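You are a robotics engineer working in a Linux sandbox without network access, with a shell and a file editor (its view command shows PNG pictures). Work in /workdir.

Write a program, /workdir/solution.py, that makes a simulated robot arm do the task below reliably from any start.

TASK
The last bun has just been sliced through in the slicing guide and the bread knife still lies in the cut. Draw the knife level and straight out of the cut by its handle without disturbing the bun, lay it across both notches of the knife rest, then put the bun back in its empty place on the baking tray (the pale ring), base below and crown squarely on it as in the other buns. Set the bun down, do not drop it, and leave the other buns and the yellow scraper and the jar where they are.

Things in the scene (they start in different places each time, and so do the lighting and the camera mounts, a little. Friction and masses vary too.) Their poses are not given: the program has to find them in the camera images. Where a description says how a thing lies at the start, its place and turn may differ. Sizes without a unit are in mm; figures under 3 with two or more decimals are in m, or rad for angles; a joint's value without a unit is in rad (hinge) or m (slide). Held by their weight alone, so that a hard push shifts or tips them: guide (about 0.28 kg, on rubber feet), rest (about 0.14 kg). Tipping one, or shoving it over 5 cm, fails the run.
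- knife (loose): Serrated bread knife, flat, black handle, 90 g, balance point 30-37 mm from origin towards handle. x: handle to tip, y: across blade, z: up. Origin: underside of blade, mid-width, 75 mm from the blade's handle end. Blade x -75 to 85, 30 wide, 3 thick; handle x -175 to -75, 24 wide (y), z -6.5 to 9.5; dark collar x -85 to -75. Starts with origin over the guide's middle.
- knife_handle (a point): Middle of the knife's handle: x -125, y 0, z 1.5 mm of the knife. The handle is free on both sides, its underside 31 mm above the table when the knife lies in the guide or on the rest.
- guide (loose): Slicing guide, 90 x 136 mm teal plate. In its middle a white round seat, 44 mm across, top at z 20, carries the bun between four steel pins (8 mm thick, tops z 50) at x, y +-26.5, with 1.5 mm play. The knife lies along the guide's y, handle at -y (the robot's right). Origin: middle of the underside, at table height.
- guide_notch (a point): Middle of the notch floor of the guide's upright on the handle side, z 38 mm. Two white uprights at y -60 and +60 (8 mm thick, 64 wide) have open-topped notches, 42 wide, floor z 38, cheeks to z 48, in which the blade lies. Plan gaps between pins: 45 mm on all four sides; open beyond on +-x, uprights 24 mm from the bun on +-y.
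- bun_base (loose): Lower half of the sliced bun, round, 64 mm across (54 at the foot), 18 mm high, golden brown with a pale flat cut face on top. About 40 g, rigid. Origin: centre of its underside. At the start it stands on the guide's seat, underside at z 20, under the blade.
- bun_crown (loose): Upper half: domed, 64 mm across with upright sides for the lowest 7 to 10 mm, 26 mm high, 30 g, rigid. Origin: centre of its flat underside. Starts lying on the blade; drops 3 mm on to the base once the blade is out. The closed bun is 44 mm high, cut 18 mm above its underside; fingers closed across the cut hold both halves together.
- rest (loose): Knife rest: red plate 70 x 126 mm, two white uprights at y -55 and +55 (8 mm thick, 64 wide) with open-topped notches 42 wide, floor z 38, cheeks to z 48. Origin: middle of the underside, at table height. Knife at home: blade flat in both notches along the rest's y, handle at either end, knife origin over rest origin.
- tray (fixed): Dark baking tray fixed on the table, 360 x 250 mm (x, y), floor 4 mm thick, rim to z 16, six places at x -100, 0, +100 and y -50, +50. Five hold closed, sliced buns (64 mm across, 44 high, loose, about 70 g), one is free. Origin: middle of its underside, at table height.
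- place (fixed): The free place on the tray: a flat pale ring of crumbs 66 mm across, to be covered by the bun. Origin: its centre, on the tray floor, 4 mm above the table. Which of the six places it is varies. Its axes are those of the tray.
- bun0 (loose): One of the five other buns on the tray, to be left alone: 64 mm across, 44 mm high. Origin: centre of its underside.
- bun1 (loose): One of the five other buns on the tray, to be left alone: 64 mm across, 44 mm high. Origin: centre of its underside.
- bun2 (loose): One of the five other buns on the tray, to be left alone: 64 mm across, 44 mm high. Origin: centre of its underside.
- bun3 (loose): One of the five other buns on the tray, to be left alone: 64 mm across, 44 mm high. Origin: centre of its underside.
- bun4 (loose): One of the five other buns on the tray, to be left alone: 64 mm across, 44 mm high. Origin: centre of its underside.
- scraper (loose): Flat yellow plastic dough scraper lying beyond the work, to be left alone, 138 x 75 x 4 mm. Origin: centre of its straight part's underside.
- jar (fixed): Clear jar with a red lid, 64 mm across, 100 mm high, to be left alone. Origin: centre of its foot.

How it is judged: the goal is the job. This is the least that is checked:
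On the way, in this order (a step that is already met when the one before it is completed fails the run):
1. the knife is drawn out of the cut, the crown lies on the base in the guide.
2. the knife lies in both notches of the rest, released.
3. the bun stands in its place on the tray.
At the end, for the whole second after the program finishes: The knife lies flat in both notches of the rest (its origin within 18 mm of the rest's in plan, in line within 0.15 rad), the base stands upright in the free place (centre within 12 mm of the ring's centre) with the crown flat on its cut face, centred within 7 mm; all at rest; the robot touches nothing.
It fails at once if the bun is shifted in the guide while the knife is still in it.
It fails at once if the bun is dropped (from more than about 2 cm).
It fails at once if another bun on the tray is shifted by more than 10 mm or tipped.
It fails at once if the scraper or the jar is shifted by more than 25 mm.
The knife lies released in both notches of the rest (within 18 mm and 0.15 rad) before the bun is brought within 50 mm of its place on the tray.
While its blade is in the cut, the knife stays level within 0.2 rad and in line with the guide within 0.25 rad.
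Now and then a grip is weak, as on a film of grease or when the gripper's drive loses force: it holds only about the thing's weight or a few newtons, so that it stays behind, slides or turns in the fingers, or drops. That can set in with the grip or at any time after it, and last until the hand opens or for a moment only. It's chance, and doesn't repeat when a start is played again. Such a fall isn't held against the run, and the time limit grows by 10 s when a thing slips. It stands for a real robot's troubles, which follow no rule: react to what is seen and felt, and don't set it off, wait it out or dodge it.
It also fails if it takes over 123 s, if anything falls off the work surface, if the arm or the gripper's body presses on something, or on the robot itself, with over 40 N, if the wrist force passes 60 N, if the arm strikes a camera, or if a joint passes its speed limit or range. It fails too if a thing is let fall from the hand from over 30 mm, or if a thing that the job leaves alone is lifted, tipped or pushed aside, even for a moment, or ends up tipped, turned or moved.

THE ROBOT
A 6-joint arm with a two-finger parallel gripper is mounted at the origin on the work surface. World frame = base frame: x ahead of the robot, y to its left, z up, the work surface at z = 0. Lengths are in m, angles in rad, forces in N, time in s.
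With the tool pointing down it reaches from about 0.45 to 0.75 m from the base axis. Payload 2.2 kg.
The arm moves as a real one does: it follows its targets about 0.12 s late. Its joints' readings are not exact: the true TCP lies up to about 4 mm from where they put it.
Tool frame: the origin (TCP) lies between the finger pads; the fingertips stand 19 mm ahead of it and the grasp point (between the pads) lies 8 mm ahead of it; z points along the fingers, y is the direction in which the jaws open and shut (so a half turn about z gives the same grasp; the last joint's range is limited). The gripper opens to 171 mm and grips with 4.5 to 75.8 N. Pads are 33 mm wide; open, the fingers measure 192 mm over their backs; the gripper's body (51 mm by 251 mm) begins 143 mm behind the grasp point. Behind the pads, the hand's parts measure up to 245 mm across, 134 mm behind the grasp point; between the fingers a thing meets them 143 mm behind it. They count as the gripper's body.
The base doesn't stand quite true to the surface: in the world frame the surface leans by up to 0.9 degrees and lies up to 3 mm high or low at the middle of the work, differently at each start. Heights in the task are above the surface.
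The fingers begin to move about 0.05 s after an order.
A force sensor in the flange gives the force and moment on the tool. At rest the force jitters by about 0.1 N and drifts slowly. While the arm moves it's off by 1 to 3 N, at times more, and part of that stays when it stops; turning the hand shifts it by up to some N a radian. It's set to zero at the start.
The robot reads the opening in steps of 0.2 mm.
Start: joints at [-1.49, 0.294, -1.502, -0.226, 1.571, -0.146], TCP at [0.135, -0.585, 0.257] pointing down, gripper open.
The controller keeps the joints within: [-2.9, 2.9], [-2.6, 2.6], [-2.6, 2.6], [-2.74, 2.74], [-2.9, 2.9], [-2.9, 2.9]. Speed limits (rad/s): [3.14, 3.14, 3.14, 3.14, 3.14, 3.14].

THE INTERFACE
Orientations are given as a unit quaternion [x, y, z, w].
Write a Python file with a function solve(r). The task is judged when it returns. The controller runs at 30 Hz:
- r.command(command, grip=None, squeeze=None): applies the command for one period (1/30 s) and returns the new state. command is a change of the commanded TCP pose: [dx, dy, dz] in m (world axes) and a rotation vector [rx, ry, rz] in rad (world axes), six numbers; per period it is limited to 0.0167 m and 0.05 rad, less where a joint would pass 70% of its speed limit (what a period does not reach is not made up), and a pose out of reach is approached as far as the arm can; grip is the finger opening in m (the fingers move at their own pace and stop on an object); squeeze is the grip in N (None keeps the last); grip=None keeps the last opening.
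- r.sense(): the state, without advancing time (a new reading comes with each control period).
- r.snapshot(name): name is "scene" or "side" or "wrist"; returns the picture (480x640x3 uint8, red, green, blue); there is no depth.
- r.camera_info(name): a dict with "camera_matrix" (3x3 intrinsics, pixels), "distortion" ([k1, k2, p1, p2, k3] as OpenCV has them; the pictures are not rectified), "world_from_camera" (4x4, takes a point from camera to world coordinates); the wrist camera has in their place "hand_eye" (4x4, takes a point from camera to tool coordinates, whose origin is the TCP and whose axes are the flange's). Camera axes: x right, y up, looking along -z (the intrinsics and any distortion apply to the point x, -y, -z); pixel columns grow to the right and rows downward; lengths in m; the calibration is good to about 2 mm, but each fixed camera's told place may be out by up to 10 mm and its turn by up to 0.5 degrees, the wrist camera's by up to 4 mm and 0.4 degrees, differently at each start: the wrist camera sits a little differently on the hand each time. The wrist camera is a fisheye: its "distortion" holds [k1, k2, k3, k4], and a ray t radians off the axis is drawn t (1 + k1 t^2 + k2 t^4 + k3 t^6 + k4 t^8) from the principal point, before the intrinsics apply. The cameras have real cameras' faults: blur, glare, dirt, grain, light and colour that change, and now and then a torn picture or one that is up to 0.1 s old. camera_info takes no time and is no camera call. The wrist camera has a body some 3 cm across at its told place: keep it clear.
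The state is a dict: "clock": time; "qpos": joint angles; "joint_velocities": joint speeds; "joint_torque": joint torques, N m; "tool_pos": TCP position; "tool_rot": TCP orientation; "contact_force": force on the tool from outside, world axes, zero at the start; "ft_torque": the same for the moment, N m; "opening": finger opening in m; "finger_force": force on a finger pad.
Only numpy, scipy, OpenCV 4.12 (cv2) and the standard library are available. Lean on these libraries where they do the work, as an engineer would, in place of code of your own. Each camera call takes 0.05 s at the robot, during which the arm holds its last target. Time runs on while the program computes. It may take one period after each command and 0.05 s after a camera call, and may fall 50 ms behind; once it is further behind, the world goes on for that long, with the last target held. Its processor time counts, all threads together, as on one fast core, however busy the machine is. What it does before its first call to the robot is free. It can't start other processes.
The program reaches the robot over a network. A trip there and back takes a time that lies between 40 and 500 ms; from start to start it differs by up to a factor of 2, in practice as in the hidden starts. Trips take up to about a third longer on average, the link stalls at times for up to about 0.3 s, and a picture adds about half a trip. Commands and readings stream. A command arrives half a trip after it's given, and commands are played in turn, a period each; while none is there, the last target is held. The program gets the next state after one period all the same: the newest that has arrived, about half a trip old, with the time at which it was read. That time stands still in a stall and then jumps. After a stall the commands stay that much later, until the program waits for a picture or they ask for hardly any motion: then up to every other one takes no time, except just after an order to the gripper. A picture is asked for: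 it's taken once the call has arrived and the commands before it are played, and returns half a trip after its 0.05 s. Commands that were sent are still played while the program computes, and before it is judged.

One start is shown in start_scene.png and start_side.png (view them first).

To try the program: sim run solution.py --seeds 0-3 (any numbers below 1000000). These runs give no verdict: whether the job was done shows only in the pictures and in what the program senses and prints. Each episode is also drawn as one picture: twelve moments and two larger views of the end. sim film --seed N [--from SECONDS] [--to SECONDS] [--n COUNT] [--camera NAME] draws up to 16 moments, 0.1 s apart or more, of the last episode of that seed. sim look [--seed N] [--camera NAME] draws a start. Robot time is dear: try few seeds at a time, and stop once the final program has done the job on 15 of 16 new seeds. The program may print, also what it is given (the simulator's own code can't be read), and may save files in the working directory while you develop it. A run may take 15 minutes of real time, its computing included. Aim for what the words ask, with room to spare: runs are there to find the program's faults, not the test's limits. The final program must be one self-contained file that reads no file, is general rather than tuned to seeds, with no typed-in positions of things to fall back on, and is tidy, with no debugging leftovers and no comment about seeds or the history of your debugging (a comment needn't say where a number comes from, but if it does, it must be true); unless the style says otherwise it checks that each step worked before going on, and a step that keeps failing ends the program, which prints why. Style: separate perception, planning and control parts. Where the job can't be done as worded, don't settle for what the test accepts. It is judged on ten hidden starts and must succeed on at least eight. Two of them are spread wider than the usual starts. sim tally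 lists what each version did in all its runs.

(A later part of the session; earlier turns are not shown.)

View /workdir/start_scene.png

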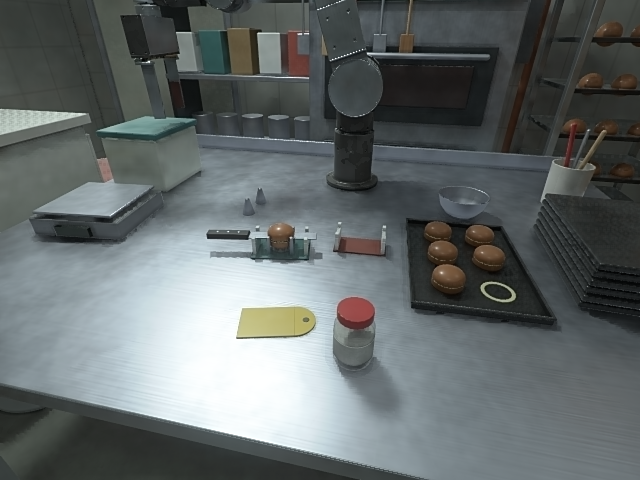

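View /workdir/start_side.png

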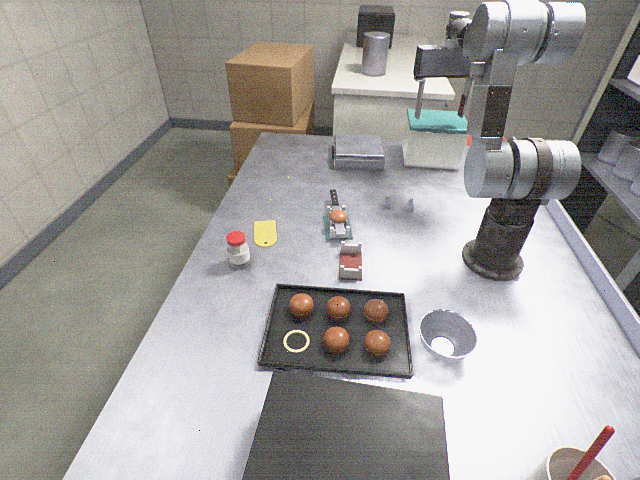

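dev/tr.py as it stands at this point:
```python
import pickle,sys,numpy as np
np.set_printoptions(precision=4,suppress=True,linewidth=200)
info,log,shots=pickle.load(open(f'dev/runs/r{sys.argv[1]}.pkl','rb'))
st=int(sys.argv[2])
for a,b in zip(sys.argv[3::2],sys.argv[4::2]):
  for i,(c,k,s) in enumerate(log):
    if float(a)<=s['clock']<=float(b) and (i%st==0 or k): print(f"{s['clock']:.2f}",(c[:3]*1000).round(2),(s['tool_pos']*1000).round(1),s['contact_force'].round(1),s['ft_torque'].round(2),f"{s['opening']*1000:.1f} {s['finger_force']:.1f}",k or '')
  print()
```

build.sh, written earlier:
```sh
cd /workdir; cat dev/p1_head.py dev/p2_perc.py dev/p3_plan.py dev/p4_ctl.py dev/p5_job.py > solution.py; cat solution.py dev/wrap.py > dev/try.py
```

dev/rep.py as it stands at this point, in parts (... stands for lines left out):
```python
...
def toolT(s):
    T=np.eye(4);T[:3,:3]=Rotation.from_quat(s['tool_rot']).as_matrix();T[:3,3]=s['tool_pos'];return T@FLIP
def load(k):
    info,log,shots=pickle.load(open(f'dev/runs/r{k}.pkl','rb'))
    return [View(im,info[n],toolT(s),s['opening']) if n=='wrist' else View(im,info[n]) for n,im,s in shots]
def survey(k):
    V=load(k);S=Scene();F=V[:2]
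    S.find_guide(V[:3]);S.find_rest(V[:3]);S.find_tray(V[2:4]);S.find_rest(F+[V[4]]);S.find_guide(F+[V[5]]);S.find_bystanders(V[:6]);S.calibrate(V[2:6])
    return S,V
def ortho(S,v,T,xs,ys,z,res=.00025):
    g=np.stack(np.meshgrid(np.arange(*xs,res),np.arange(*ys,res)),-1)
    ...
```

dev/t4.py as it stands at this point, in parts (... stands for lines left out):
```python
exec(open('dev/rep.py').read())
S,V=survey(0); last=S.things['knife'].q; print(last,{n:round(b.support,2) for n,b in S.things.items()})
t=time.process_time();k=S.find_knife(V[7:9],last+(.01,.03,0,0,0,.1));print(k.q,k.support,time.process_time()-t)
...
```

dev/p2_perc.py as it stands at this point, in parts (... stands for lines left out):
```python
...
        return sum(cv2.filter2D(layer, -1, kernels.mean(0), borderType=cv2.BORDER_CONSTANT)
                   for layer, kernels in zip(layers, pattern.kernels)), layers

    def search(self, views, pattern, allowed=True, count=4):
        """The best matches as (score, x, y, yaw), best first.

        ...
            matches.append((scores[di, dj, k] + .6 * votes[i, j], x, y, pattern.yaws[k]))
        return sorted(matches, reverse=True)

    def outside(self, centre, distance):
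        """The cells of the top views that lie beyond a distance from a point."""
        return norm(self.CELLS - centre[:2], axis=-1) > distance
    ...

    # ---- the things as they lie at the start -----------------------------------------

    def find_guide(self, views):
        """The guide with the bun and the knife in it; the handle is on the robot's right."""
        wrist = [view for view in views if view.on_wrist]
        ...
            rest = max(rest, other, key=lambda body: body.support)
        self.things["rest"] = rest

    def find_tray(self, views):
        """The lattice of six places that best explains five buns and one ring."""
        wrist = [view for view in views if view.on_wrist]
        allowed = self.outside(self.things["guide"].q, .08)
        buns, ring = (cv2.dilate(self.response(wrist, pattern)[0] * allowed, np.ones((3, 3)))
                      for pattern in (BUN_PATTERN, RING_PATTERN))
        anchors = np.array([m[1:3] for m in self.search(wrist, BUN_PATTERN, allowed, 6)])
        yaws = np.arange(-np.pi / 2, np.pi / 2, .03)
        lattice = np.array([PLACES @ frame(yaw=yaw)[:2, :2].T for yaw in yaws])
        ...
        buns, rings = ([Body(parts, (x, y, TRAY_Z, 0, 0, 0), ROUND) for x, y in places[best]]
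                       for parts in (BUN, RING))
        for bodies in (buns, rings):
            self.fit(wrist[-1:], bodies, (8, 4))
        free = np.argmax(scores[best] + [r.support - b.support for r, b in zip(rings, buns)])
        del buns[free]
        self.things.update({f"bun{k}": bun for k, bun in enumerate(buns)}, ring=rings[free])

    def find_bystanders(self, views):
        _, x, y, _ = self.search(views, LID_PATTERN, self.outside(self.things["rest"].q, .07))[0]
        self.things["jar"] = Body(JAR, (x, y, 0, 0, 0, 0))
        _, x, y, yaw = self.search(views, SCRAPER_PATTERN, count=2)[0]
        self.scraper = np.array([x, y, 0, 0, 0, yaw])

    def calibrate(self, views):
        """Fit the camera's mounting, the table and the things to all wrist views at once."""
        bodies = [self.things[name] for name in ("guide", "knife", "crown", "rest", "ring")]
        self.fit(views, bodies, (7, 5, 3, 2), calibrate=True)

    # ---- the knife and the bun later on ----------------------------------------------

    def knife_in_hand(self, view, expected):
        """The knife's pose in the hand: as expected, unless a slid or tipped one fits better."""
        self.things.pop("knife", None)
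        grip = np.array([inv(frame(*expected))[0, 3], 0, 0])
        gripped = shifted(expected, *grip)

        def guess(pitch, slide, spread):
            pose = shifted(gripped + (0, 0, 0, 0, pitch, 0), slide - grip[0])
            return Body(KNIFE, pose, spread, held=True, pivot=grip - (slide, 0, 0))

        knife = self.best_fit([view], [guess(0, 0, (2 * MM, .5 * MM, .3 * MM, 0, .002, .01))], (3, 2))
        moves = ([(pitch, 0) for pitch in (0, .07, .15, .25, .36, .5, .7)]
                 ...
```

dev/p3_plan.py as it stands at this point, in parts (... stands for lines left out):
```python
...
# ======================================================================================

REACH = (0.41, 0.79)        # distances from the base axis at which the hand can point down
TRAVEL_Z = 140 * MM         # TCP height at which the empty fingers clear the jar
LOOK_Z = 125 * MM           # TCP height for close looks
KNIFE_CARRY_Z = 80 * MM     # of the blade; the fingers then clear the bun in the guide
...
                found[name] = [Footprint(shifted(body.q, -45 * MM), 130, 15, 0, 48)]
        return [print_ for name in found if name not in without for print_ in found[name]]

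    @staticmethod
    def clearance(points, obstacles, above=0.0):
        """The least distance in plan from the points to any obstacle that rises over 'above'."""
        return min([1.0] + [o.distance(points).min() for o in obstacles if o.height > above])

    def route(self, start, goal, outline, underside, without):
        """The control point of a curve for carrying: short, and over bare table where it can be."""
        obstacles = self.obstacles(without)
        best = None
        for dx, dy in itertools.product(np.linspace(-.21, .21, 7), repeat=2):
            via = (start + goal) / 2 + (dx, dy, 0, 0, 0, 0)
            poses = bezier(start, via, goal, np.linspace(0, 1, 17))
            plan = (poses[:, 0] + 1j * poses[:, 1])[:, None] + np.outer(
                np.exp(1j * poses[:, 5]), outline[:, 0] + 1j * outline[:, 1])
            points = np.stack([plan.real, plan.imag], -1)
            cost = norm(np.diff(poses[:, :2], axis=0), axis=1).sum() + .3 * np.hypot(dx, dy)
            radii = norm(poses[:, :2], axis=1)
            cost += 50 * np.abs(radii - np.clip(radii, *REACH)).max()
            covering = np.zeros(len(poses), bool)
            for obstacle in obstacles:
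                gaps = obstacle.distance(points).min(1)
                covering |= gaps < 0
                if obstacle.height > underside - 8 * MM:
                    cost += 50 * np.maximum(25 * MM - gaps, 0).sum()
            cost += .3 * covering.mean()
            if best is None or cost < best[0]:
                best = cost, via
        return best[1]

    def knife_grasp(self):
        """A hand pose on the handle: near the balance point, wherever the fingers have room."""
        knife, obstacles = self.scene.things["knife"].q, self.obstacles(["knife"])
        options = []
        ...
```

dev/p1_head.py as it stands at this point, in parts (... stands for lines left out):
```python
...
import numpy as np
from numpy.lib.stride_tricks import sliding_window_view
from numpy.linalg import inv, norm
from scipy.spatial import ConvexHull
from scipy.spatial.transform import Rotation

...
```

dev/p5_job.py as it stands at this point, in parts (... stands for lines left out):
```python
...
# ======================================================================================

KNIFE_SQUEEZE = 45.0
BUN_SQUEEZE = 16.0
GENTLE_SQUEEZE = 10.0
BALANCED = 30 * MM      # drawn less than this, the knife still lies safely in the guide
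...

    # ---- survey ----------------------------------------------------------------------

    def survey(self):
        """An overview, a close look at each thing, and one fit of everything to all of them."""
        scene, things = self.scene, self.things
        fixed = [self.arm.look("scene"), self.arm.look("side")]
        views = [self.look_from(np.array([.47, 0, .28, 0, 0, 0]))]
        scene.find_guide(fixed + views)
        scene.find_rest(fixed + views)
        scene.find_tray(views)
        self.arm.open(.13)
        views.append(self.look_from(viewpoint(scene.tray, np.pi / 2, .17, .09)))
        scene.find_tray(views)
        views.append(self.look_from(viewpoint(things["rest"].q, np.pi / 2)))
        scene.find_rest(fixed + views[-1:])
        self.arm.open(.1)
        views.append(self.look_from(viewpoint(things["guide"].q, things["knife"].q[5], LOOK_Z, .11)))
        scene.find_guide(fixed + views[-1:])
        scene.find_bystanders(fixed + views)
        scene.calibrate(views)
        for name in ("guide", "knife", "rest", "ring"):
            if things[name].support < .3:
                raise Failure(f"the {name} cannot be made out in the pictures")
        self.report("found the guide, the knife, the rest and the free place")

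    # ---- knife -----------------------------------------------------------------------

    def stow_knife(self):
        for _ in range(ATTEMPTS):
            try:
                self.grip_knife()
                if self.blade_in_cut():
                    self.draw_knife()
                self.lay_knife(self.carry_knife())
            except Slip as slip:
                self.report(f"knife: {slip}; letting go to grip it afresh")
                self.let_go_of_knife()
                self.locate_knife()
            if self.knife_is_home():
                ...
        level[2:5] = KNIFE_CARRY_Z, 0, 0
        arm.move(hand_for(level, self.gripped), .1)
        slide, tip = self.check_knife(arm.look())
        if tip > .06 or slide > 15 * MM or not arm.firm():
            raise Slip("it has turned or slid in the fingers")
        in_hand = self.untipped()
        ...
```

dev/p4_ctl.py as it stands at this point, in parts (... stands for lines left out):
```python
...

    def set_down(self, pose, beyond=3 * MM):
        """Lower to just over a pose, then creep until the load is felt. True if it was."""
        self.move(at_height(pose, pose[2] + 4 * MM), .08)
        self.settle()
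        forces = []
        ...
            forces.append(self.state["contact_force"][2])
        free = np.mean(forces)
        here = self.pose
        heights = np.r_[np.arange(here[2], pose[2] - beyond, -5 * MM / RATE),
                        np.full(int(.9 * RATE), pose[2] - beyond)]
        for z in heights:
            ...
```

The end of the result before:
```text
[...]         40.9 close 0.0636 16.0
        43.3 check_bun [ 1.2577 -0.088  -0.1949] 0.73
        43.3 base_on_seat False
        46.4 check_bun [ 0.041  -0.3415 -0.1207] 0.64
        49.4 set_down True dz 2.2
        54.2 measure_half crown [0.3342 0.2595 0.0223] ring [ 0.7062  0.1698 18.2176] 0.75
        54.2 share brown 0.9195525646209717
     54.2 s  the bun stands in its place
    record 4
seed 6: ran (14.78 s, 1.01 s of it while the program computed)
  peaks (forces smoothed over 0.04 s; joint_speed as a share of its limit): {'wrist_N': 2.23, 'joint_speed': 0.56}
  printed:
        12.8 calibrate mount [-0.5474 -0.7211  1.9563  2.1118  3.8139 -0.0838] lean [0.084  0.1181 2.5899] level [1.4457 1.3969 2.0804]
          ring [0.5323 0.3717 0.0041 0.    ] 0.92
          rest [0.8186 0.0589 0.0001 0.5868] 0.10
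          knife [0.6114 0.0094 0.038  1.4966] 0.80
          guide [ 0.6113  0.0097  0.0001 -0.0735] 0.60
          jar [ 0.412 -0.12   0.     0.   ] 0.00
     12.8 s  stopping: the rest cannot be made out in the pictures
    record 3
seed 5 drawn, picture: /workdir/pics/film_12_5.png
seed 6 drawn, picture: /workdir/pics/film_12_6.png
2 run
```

```bash
cd /workdir; python3 - <<'E'
import pickle,cv2,numpy as np
rows=[]
for k in (2,3):
    info,log,shots=pickle.load(open(f'dev/runs/r{k}.pkl','rb'))
    rows.append(np.hstack([s[1][...,::-1] for s in shots[:3]]))
info,log,shots=pickle.load(open(f'dev/runs/r4.pkl','rb'))
rows.append(np.hstack([shots[i][1][...,::-1] for i in (8,10,11)]))
cv2.imwrite('m.png',np.vstack(rows))
E
cat > dev/t4.py <<'E'
exec(open('dev/rep.py').read())
for k,P in ((2,GUIDE_PATTERN),(3,REST_PATTERN)):
    V=load(k);S=Scene()
    print(np.array(S.search(V[:3],P)));print(np.array(S.search(V[2:3],P)))
    for v in V[:2]:
        r=S.response([v],P)[0]; i,j=np.unravel_index(r.argmax(),r.shape);print(S.CELLS[i,j],r.max())
E
python3 dev/t4.py; python3 dev/tr.py 4 4 17.6 21.5
```

View /workdir/m.png

```text
[[ 0.6149  0.616   0.36    0.    ]
 [ 0.5777  0.604   0.268  -0.3142]
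 [ 0.5541  0.428   0.388   0.    ]
 [ 0.1585  0.656   0.004   0.    ]]
[[ 0.3014  0.616   0.36    0.    ]
 [ 0.238   0.428   0.388   0.    ]
 [ 0.2329  0.604   0.268  -0.3142]
 [ 0.1557  0.656   0.004   0.    ]]
[0.432 0.072] 0.43749636
[0.448 0.088] 0.5276287
[[ 0.6509  0.864   0.116  -1.5708]
 [ 0.5398  0.888   0.116  -1.5708]
 [ 0.4881  0.836   0.116  -1.5708]
 [ 0.3624  0.368  -0.148  -1.5708]]
[[ 0.6509  0.864   0.116  -1.5708]
 [ 0.5398  0.888   0.116  -1.5708]
 [ 0.4882  0.836   0.116  -1.5708]
 [ 0.1161  0.368  -0.148  -1.5708]]
[ 0.388 -0.196] 0.6568447
[ 0.848 -0.004] 0.65759265
17.82 [-0.    0.    0.02] [ 505.3 -250.5   41.8] [ 1.4 -7.8 -1.3] [-0.54 -0.09  0.29] 23.8 45.0 
17.95 [-0.  0.  0.] [ 505.3 -250.5   41.8] [ 1.7 -7.9 -1.4] [-0.55 -0.1   0.3 ] 23.8 45.0 
18.08 [-0.   -0.25 -0.  ] [ 505.3 -250.5   41.8] [ 1.6 -7.5 -1.4] [-0.54 -0.1   0.31] 23.8 45.0 
18.22 [-0.02 -1.12 -0.01] [ 505.3 -250.5   41.8] [ 1.2 -8.  -1.7] [-0.55 -0.1   0.3 ] 23.8 45.0 
18.35 [-0.03 -1.88 -0.02] [ 505.3 -250.5   41.8] [ 1.7 -7.6 -1.4] [-0.54 -0.09  0.3 ] 23.8 45.0 
18.48 [-0.04 -2.   -0.02] [ 505.3 -250.5   41.8] [ 1.8 -7.8 -1.5] [-0.54 -0.1   0.31] 23.8 45.0 
18.62 [-0.04 -2.   -0.02] [ 505.4 -252.1   42. ] [ 1.4 -7.  -0.8] [-0.49 -0.08  0.29] 23.8 45.0 
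18.76 [-0.04 -2.   -0.02] [ 505.3 -257.8   41.9] [ 2.4 -8.2 -1.2] [-0.54 -0.14  0.32] 23.8 45.0 
18.88 [-0.04 -2.   -0.02] [ 505.1 -264.6   41.8] [ 1.5 -7.7 -0.6] [-0.56 -0.15  0.31] 23.8 45.0 
19.01 [-0.04 -2.   -0.02] [ 504.8 -272.6   41.6] [ 1.2 -7.5 -1.2] [-0.55 -0.1   0.29] 23.8 45.0 
19.15 [-0.04 -2.   -0.02] [ 504.7 -281.    41.5] [ 1.2 -7.2 -1.2] [-0.53 -0.08  0.28] 23.8 45.0 
19.28 [-0.04 -2.   -0.02] [ 504.6 -288.9   41.5] [ 2.4 -7.3 -1.4] [-0.55 -0.15  0.31] 23.8 45.0 
19.42 [-0.04 -2.   -0.02] [ 504.4 -296.9   41.4] [ 2.4 -8.5 -0.2] [-0.61 -0.14  0.33] 23.8 45.0 
19.53 [-0.04 -2.   -0.02] [ 504.3 -303.3   41.3] [ 2.7 -8.5 -1.2] [-0.61 -0.14  0.35] 23.8 45.0 
19.68 [-0.04 -2.   -0.02] [ 504.1 -312.4   41.3] [ 2.3 -6.9 -1.2] [-0.54 -0.14  0.31] 23.8 45.0 
19.82 [-0.04 -2.   -0.02] [ 504.  -320.4   41.2] [ 2.4 -7.7 -1.3] [-0.57 -0.13  0.33] 23.8 45.0 
19.96 [-0.04 -2.   -0.02] [ 503.8 -328.9   41.1] [ 1.3 -8.3 -1.4] [-0.57 -0.12  0.3 ] 23.8 45.0 
20.08 [-0.03 -1.75 -0.01] [ 503.7 -336.4   41.1] [ 1.5 -8.1 -1.1] [-0.54 -0.11  0.3 ] 23.8 45.0 
20.22 [-0.02 -0.87 -0.01] [ 503.6 -344.4   41. ] [ 1.8 -7.7 -1. ] [-0.55 -0.1   0.29] 23.8 45.0 
20.35 [-0.   -0.12 -0.  ] [ 503.4 -352.4   40.9] [ 2.1 -8.3 -1.2] [-0.54 -0.12  0.3 ] 23.8 45.0 
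20.48 [0. 0. 0.] [ 503.3 -360.3   40.9] [ 2.8 -6.8 -0.6] [-0.51 -0.17  0.3 ] 23.8 45.0 
20.61 [0. 0. 0.] [ 503.1 -366.6   40.8] [ 2.6 -7.7 -0.8] [-0.6  -0.13  0.33] 23.8 45.0 
20.75 [0. 0. 0.] [ 503.  -369.9   40.7] [ 2.  -8.9 -0.5] [-0.61 -0.1   0.33] 23.8 45.0
```

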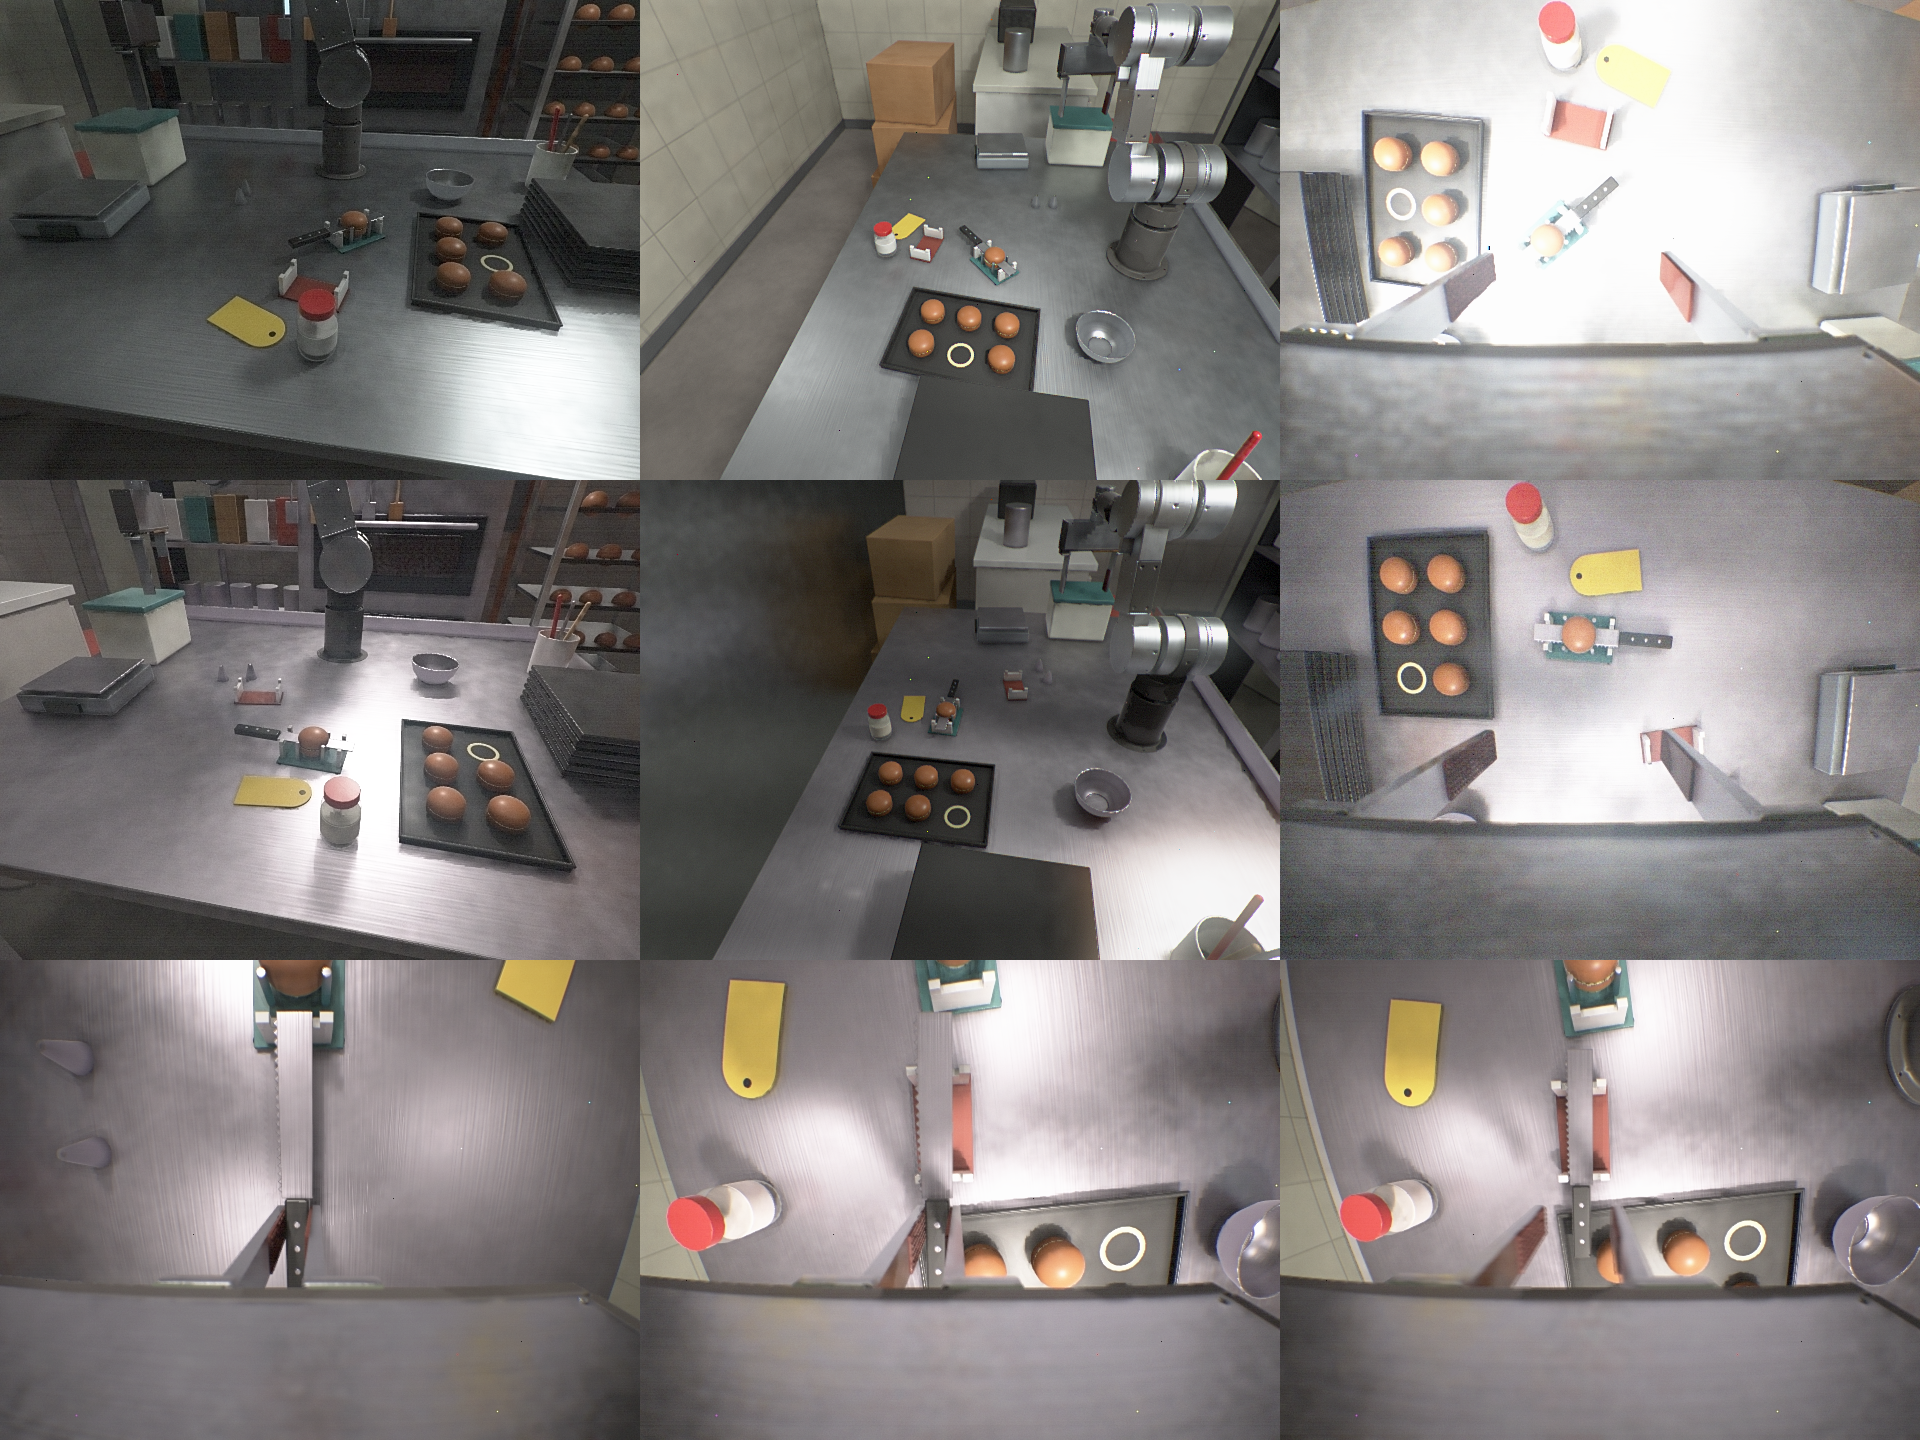

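```bash
cd /workdir; python3 - <<'E'
p='/workdir/dev/p2_perc.py'; s=open(p).read()
a=s.index('    def search(self'); b=s.index('    def outside')
s=s[:a]+'''    @staticmethod
    def peaks(response, allowed, count):
        """The cells of the highest separate peaks of a map."""
        response = np.where(allowed, response, -1).astype(np.float32)
        for _ in range(count):
            i, j = np.unravel_index(np.argmax(response), response.shape)
            cv2.circle(response, (int(j), int(i)), 14, -1, cv2.FILLED)
            yield i, j

    def vote(self, views, pattern, allowed=True, count=3):
        """Rough places of a pattern, best first, on which differently placed cameras agree."""
        votes = sum(cv2.dilate(self.response([view], pattern)[0], np.ones((7, 7))) for view in views)
        return [self.CELLS[cell] for cell in self.peaks(cv2.blur(votes, (7, 7)), allowed, count)]

    def search(self, views, pattern, allowed=True, count=4):
        """The best matches of a pattern in wrist views as (score, x, y, yaw), best first."""
        response, layers = self.response(views, pattern)
        play, size = 5, 2 * Pattern.HALF + 1
        layers = [np.pad(layer, Pattern.HALF + play) for layer in layers]
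        matches = []
        for i, j in self.peaks(response, allowed, count):
            scores = sum(np.tensordot(
                sliding_window_view(layer[i:i + size + 2 * play, j:j + size + 2 * play],
                                    (size, size)), kernels, ((2, 3), (1, 2)))
                for layer, kernels in zip(layers, pattern.kernels))
            di, dj, k = np.unravel_index(np.argmax(scores), scores.shape)
            x, y = self.CELLS[i, j] + Pattern.GRID * (np.array([di, dj]) - play)
            matches.append((scores[di, dj, k], x, y, pattern.yaws[k]))
        return sorted(matches, reverse=True)

'''+s[b:]
a=s.index('    def find_guide'); b=s.index('    def find_tray')
s=s[:a]+'''    def find_guide(self, view, near):
        """The guide with the bun and the knife in it; the handle is on the robot's right."""
        things = self.things
        for name in ("guide", "knife", "crown", "base"):
            things.pop(name, None)
        _, x, y, plate_yaw = self.search([view], GUIDE_PATTERN, ~self.outside(near, .04), 1)[0]
        crown = self.best_fit([view], [Body(CROWN, (x, y, NOTCH_Z + 3 * MM, 0, 0, 0), ROUND)],
                              (10, 6, 3, 2))
        x, y = crown.q[:2]
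        things.update(crown=crown, base=Body(BASE, (x, y, SEAT_Z, 0, 0, 0)))
        # The handle is the darkest of the spokes that could lead away from the bun.
        headings = np.linspace(0, np.pi, 90)
        spoke = np.linspace(-.17, -.085, 12) + 1j * np.array([[0], [.006], [-.006], [.022], [-.022]])
        plan = (x + 1j * y + np.exp(1j * headings)[:, None, None] * spoke - complex(*self.CORNER))
        dark = map_coordinates(self.top_view([view], "dark", 44 * MM),
                               np.array([plan.real, plan.imag]) / Pattern.GRID, order=1).mean(2)
        heading = headings[np.argmax(dark[:, :3].mean(1) - dark[:, 3:].mean(1))]
        things["knife"] = self.best_fit([view], [
            Body(KNIFE, (x, y, NOTCH_Z, 0, 0, yaw), LYING)
            for yaw in (heading, heading - .05, heading + .05, plate_yaw + np.pi / 2)], (6, 4, 3, 2))
        things["guide"] = self.best_fit(
            [view], [Body(GUIDE, (x, y, 0, 0, 0, things["knife"].q[5] - np.pi / 2), LYING)], (5, 3, 2))
        return (things["knife"].support + things["guide"].support) / 2

    def find_rest(self, view, near):
        self.things.pop("rest", None)
        _, x, y, yaw = self.search([view], REST_PATTERN, ~self.outside(near, .04), 1)[0]
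        # An upright may hide one end of the plate, which shifts or turns the match.
        starts = [shifted(np.array([x, y, 0, 0, 0, yaw + turn]), y=along * MM)
                  for turn, along in ((0, 0), (0, -20), (0, -10), (0, 10), (0, 20), (np.pi / 2, 0))]
        self.things["rest"] = self.best_fit([view], [Body(REST, q, LYING) for q in starts])
        return self.things["rest"].support

'''+s[b:]
s=s.replace('''    def find_tray(self, views):
        """The lattice of six places that best explains five buns and one ring."""
        wrist = [view for view in views if view.on_wrist]
        allowed = self.outside(self.things["guide"].q, .08)
''','''    def find_tray(self, views, guide):
        """The lattice of six places that best explains five buns and one ring."""
        allowed = self.outside(guide, .08)
''').replace("self.response(wrist, pattern)","self.response(views, pattern)").replace("self.search(wrist, BUN","self.search(views, BUN").replace("self.fit(wrist[-1:], bodies, (8, 4))","self.fit(views[-1:], bodies, (8, 4))")
a=s.index('    def find_bystanders'); b=s.index('    # ---- the knife and the bun later')
s=s[:a]+'''    def calibrate(self, views):
        """Fit the camera's mounting, the table and the things to all wrist views at once."""
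        bodies = [self.things[name] for name in ("guide", "knife", "crown", "rest", "ring")]
        self.fit(views, bodies, (7, 5, 3, 2), calibrate=True)
        self.fit(views, self.tray_buns(), (5, 2))
        self.tray[:2] = np.mean([b.q[:2] for b in [self.things["ring"], *self.tray_buns()]], axis=0)

    def find_bystanders(self, fixed, views):
        """The jar and the scraper, which are only to be kept clear of."""
        allowed = self.outside(self.things["rest"].q, .07) & self.outside(self.tray, .17)
        near = self.vote(fixed + views, LID_PATTERN, allowed, 1)[0]
        self.things["jar"] = Body(JAR, (*near, 0, 0, 0, 0))
        near = self.vote(fixed + views, SCRAPER_PATTERN, allowed, 1)[0]
        score, x, y, yaw = self.search(views, SCRAPER_PATTERN, ~self.outside(near, .03), 1)[0]
        self.scraper = np.array([x, y, 0, 0, 0, yaw] if score > .2 else [*near, 0, 0, 0, 0])

'''+s[b:]
open(p,'w').write(s)

p='/workdir/dev/p1_head.py'; s=open(p).read()
s=s.replace("from scipy.spatial import ConvexHull","from scipy.ndimage import map_coordinates\nfrom scipy.spatial import ConvexHull")
open(p,'w').write(s)

p='/workdir/dev/p5_job.py'; s=open(p).read()
a=s.index('    def survey'); b=s.index('    # ---- knife ---')
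s=s[:a]+'''    def survey(self):
        """An overview, a close look at each thing, and one fit of everything to all of them."""
        scene, things = self.scene, self.things
        fixed = [self.arm.look("scene"), self.arm.look("side")]
        views = [self.look_from(OVERVIEW)]
        guides = scene.vote(fixed + views, GUIDE_PATTERN)
        rests = scene.vote(fixed + views, REST_PATTERN, scene.outside(guides[0], .06))
        scene.find_tray(views, guides[0])
        self.arm.open(.15)
        for _ in range(2):
            views.append(self.look_from(viewpoint(scene.tray, np.pi / 2, .17, .09)))
            scene.find_tray(views, guides[0])
            if things["ring"].support > .35:
                break
        views.append(self.confirm("rest", scene.find_rest, rests, 65 * MM))
        views.append(self.confirm("guide", scene.find_guide, guides, 110 * MM))
        scene.calibrate(views)
        scene.find_bystanders(fixed, views)
        for name in ("guide", "knife", "rest", "ring"):
            if things[name].support < .3:
                raise Failure(f"the {name} cannot be made out in the pictures")
        self.report("found the guide, the knife, the rest and the free place")

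    def confirm(self, name, find, places, ahead):
        """Look closely at the likeliest places until the thing is made out; return that view."""
        # The best place gets a second look from another side, in case of glare.
        for near, aside in [(places[0], 0), (places[0], .08)] + [(near, 0) for near in places[1:]]:
            pose = viewpoint(near, np.pi / 2, ahead=ahead)
            pose[0] += aside * np.sign(np.mean(REACH) - pose[0])
            view = self.look_from(reachable(pose))
            if find(view, near) > .4:
                return view
        raise Failure(f"the {name} cannot be found")

'''+s[b:]
s=s.replace("if tip > .06 or slide > 15 * MM or not arm.firm():","if tip > .13 or slide > 15 * MM or not arm.firm():").replace("BUN_SQUEEZE = 16.0","BUN_SQUEEZE = 14.0")
open(p,'w').write(s)
p='/workdir/dev/p3_plan.py'; s=open(p).read()
s=s.replace("TRAVEL_Z = 140","OVERVIEW = np.array([.47, 0, .28, 0, 0, 0])     # the wrist camera sees the whole reach from here\nTRAVEL_Z = 140",1)
open(p,'w').write(s)
p='/workdir/dev/p4_ctl.py'; s=open(p).read()
s=s.replace("pose[2] + 4 * MM), .08)","pose[2] + 4.5 * MM), .08)").replace("-5 * MM / RATE","-3.5 * MM / RATE")
open(p,'w').write(s)
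p='/workdir/dev/rep.py'; s=open(p).read()
a=s.index("    S.find_guide(V[:3])"); b=s.index("    return S,V")
s=s[:a]+'''    g=S.vote(V[:3],GUIDE_PATTERN);r=S.vote(V[:3],REST_PATTERN,S.outside(g[0],.06));S.find_tray(V[2:4],g[0]);a=S.find_rest(V[4],r[0]);b=S.find_guide(V[5],g[0]);S.calibrate(V[2:6]);S.find_bystanders(F,V[2:6]);print(k,'votes',g[0],r[0],round(a,2),round(b,2),S.things['jar'].q[:2],S.scraper[[0,1,5]])
'''+s[b:]
open(p,'w').write(s)
E
cat >> dev/wrap.py <<'E'
_spy(Scene,'find_rest',lambda S,a,o:f"{a[1]} {o:.2f}")
_spy(Scene,'find_guide',lambda S,a,o:f"{a[1]} {o:.2f}")
E
sh dev/build.sh; cat > dev/t4.py <<'E'
exec(open('dev/rep.py').read())
for k in (1,2,3,4): S,V=survey(k)
P=Planner(S); h=P.knife_home(np.array([.102,0,-.0055,0,0,0])); print(P.clearance(apply(frame(*h),KNIFE_OUTLINE),P.obstacles(['rest','knife']),.02))
E
python3 dev/t4.py; for s in $(seq 100 123); do sim look --seed $s --camera side; done > looks.txt; python3 - <<'E'
import cv2,numpy as np
f=[l.split()[-1] for l in open('/workdir/looks.txt')]
ims=[cv2.imread(p)[150:400,170:490] for p in f]
for i,im in enumerate(ims): ims[i]=cv2.putText(im.copy(),str(100+i),(5,20),0,.6,(0,0,255),2)
cv2.imwrite('/workdir/m.png',np.vstack([np.hstack(ims[i:i+6]) for i in range(0,24,6)]))
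E
```

View /workdir/m.png

```text
Traceback (most recent call last):
  File "/workdir/dev/t4.py", line 2, in <module>
    for k in (1,2,3,4): S,V=survey(k)
                            ~~~~~~^^^
  File "<string>", line 11, in survey
  File "<string>", line 623, in calibrate
AttributeError: 'Scene' object has no attribute 'tray_buns'
```

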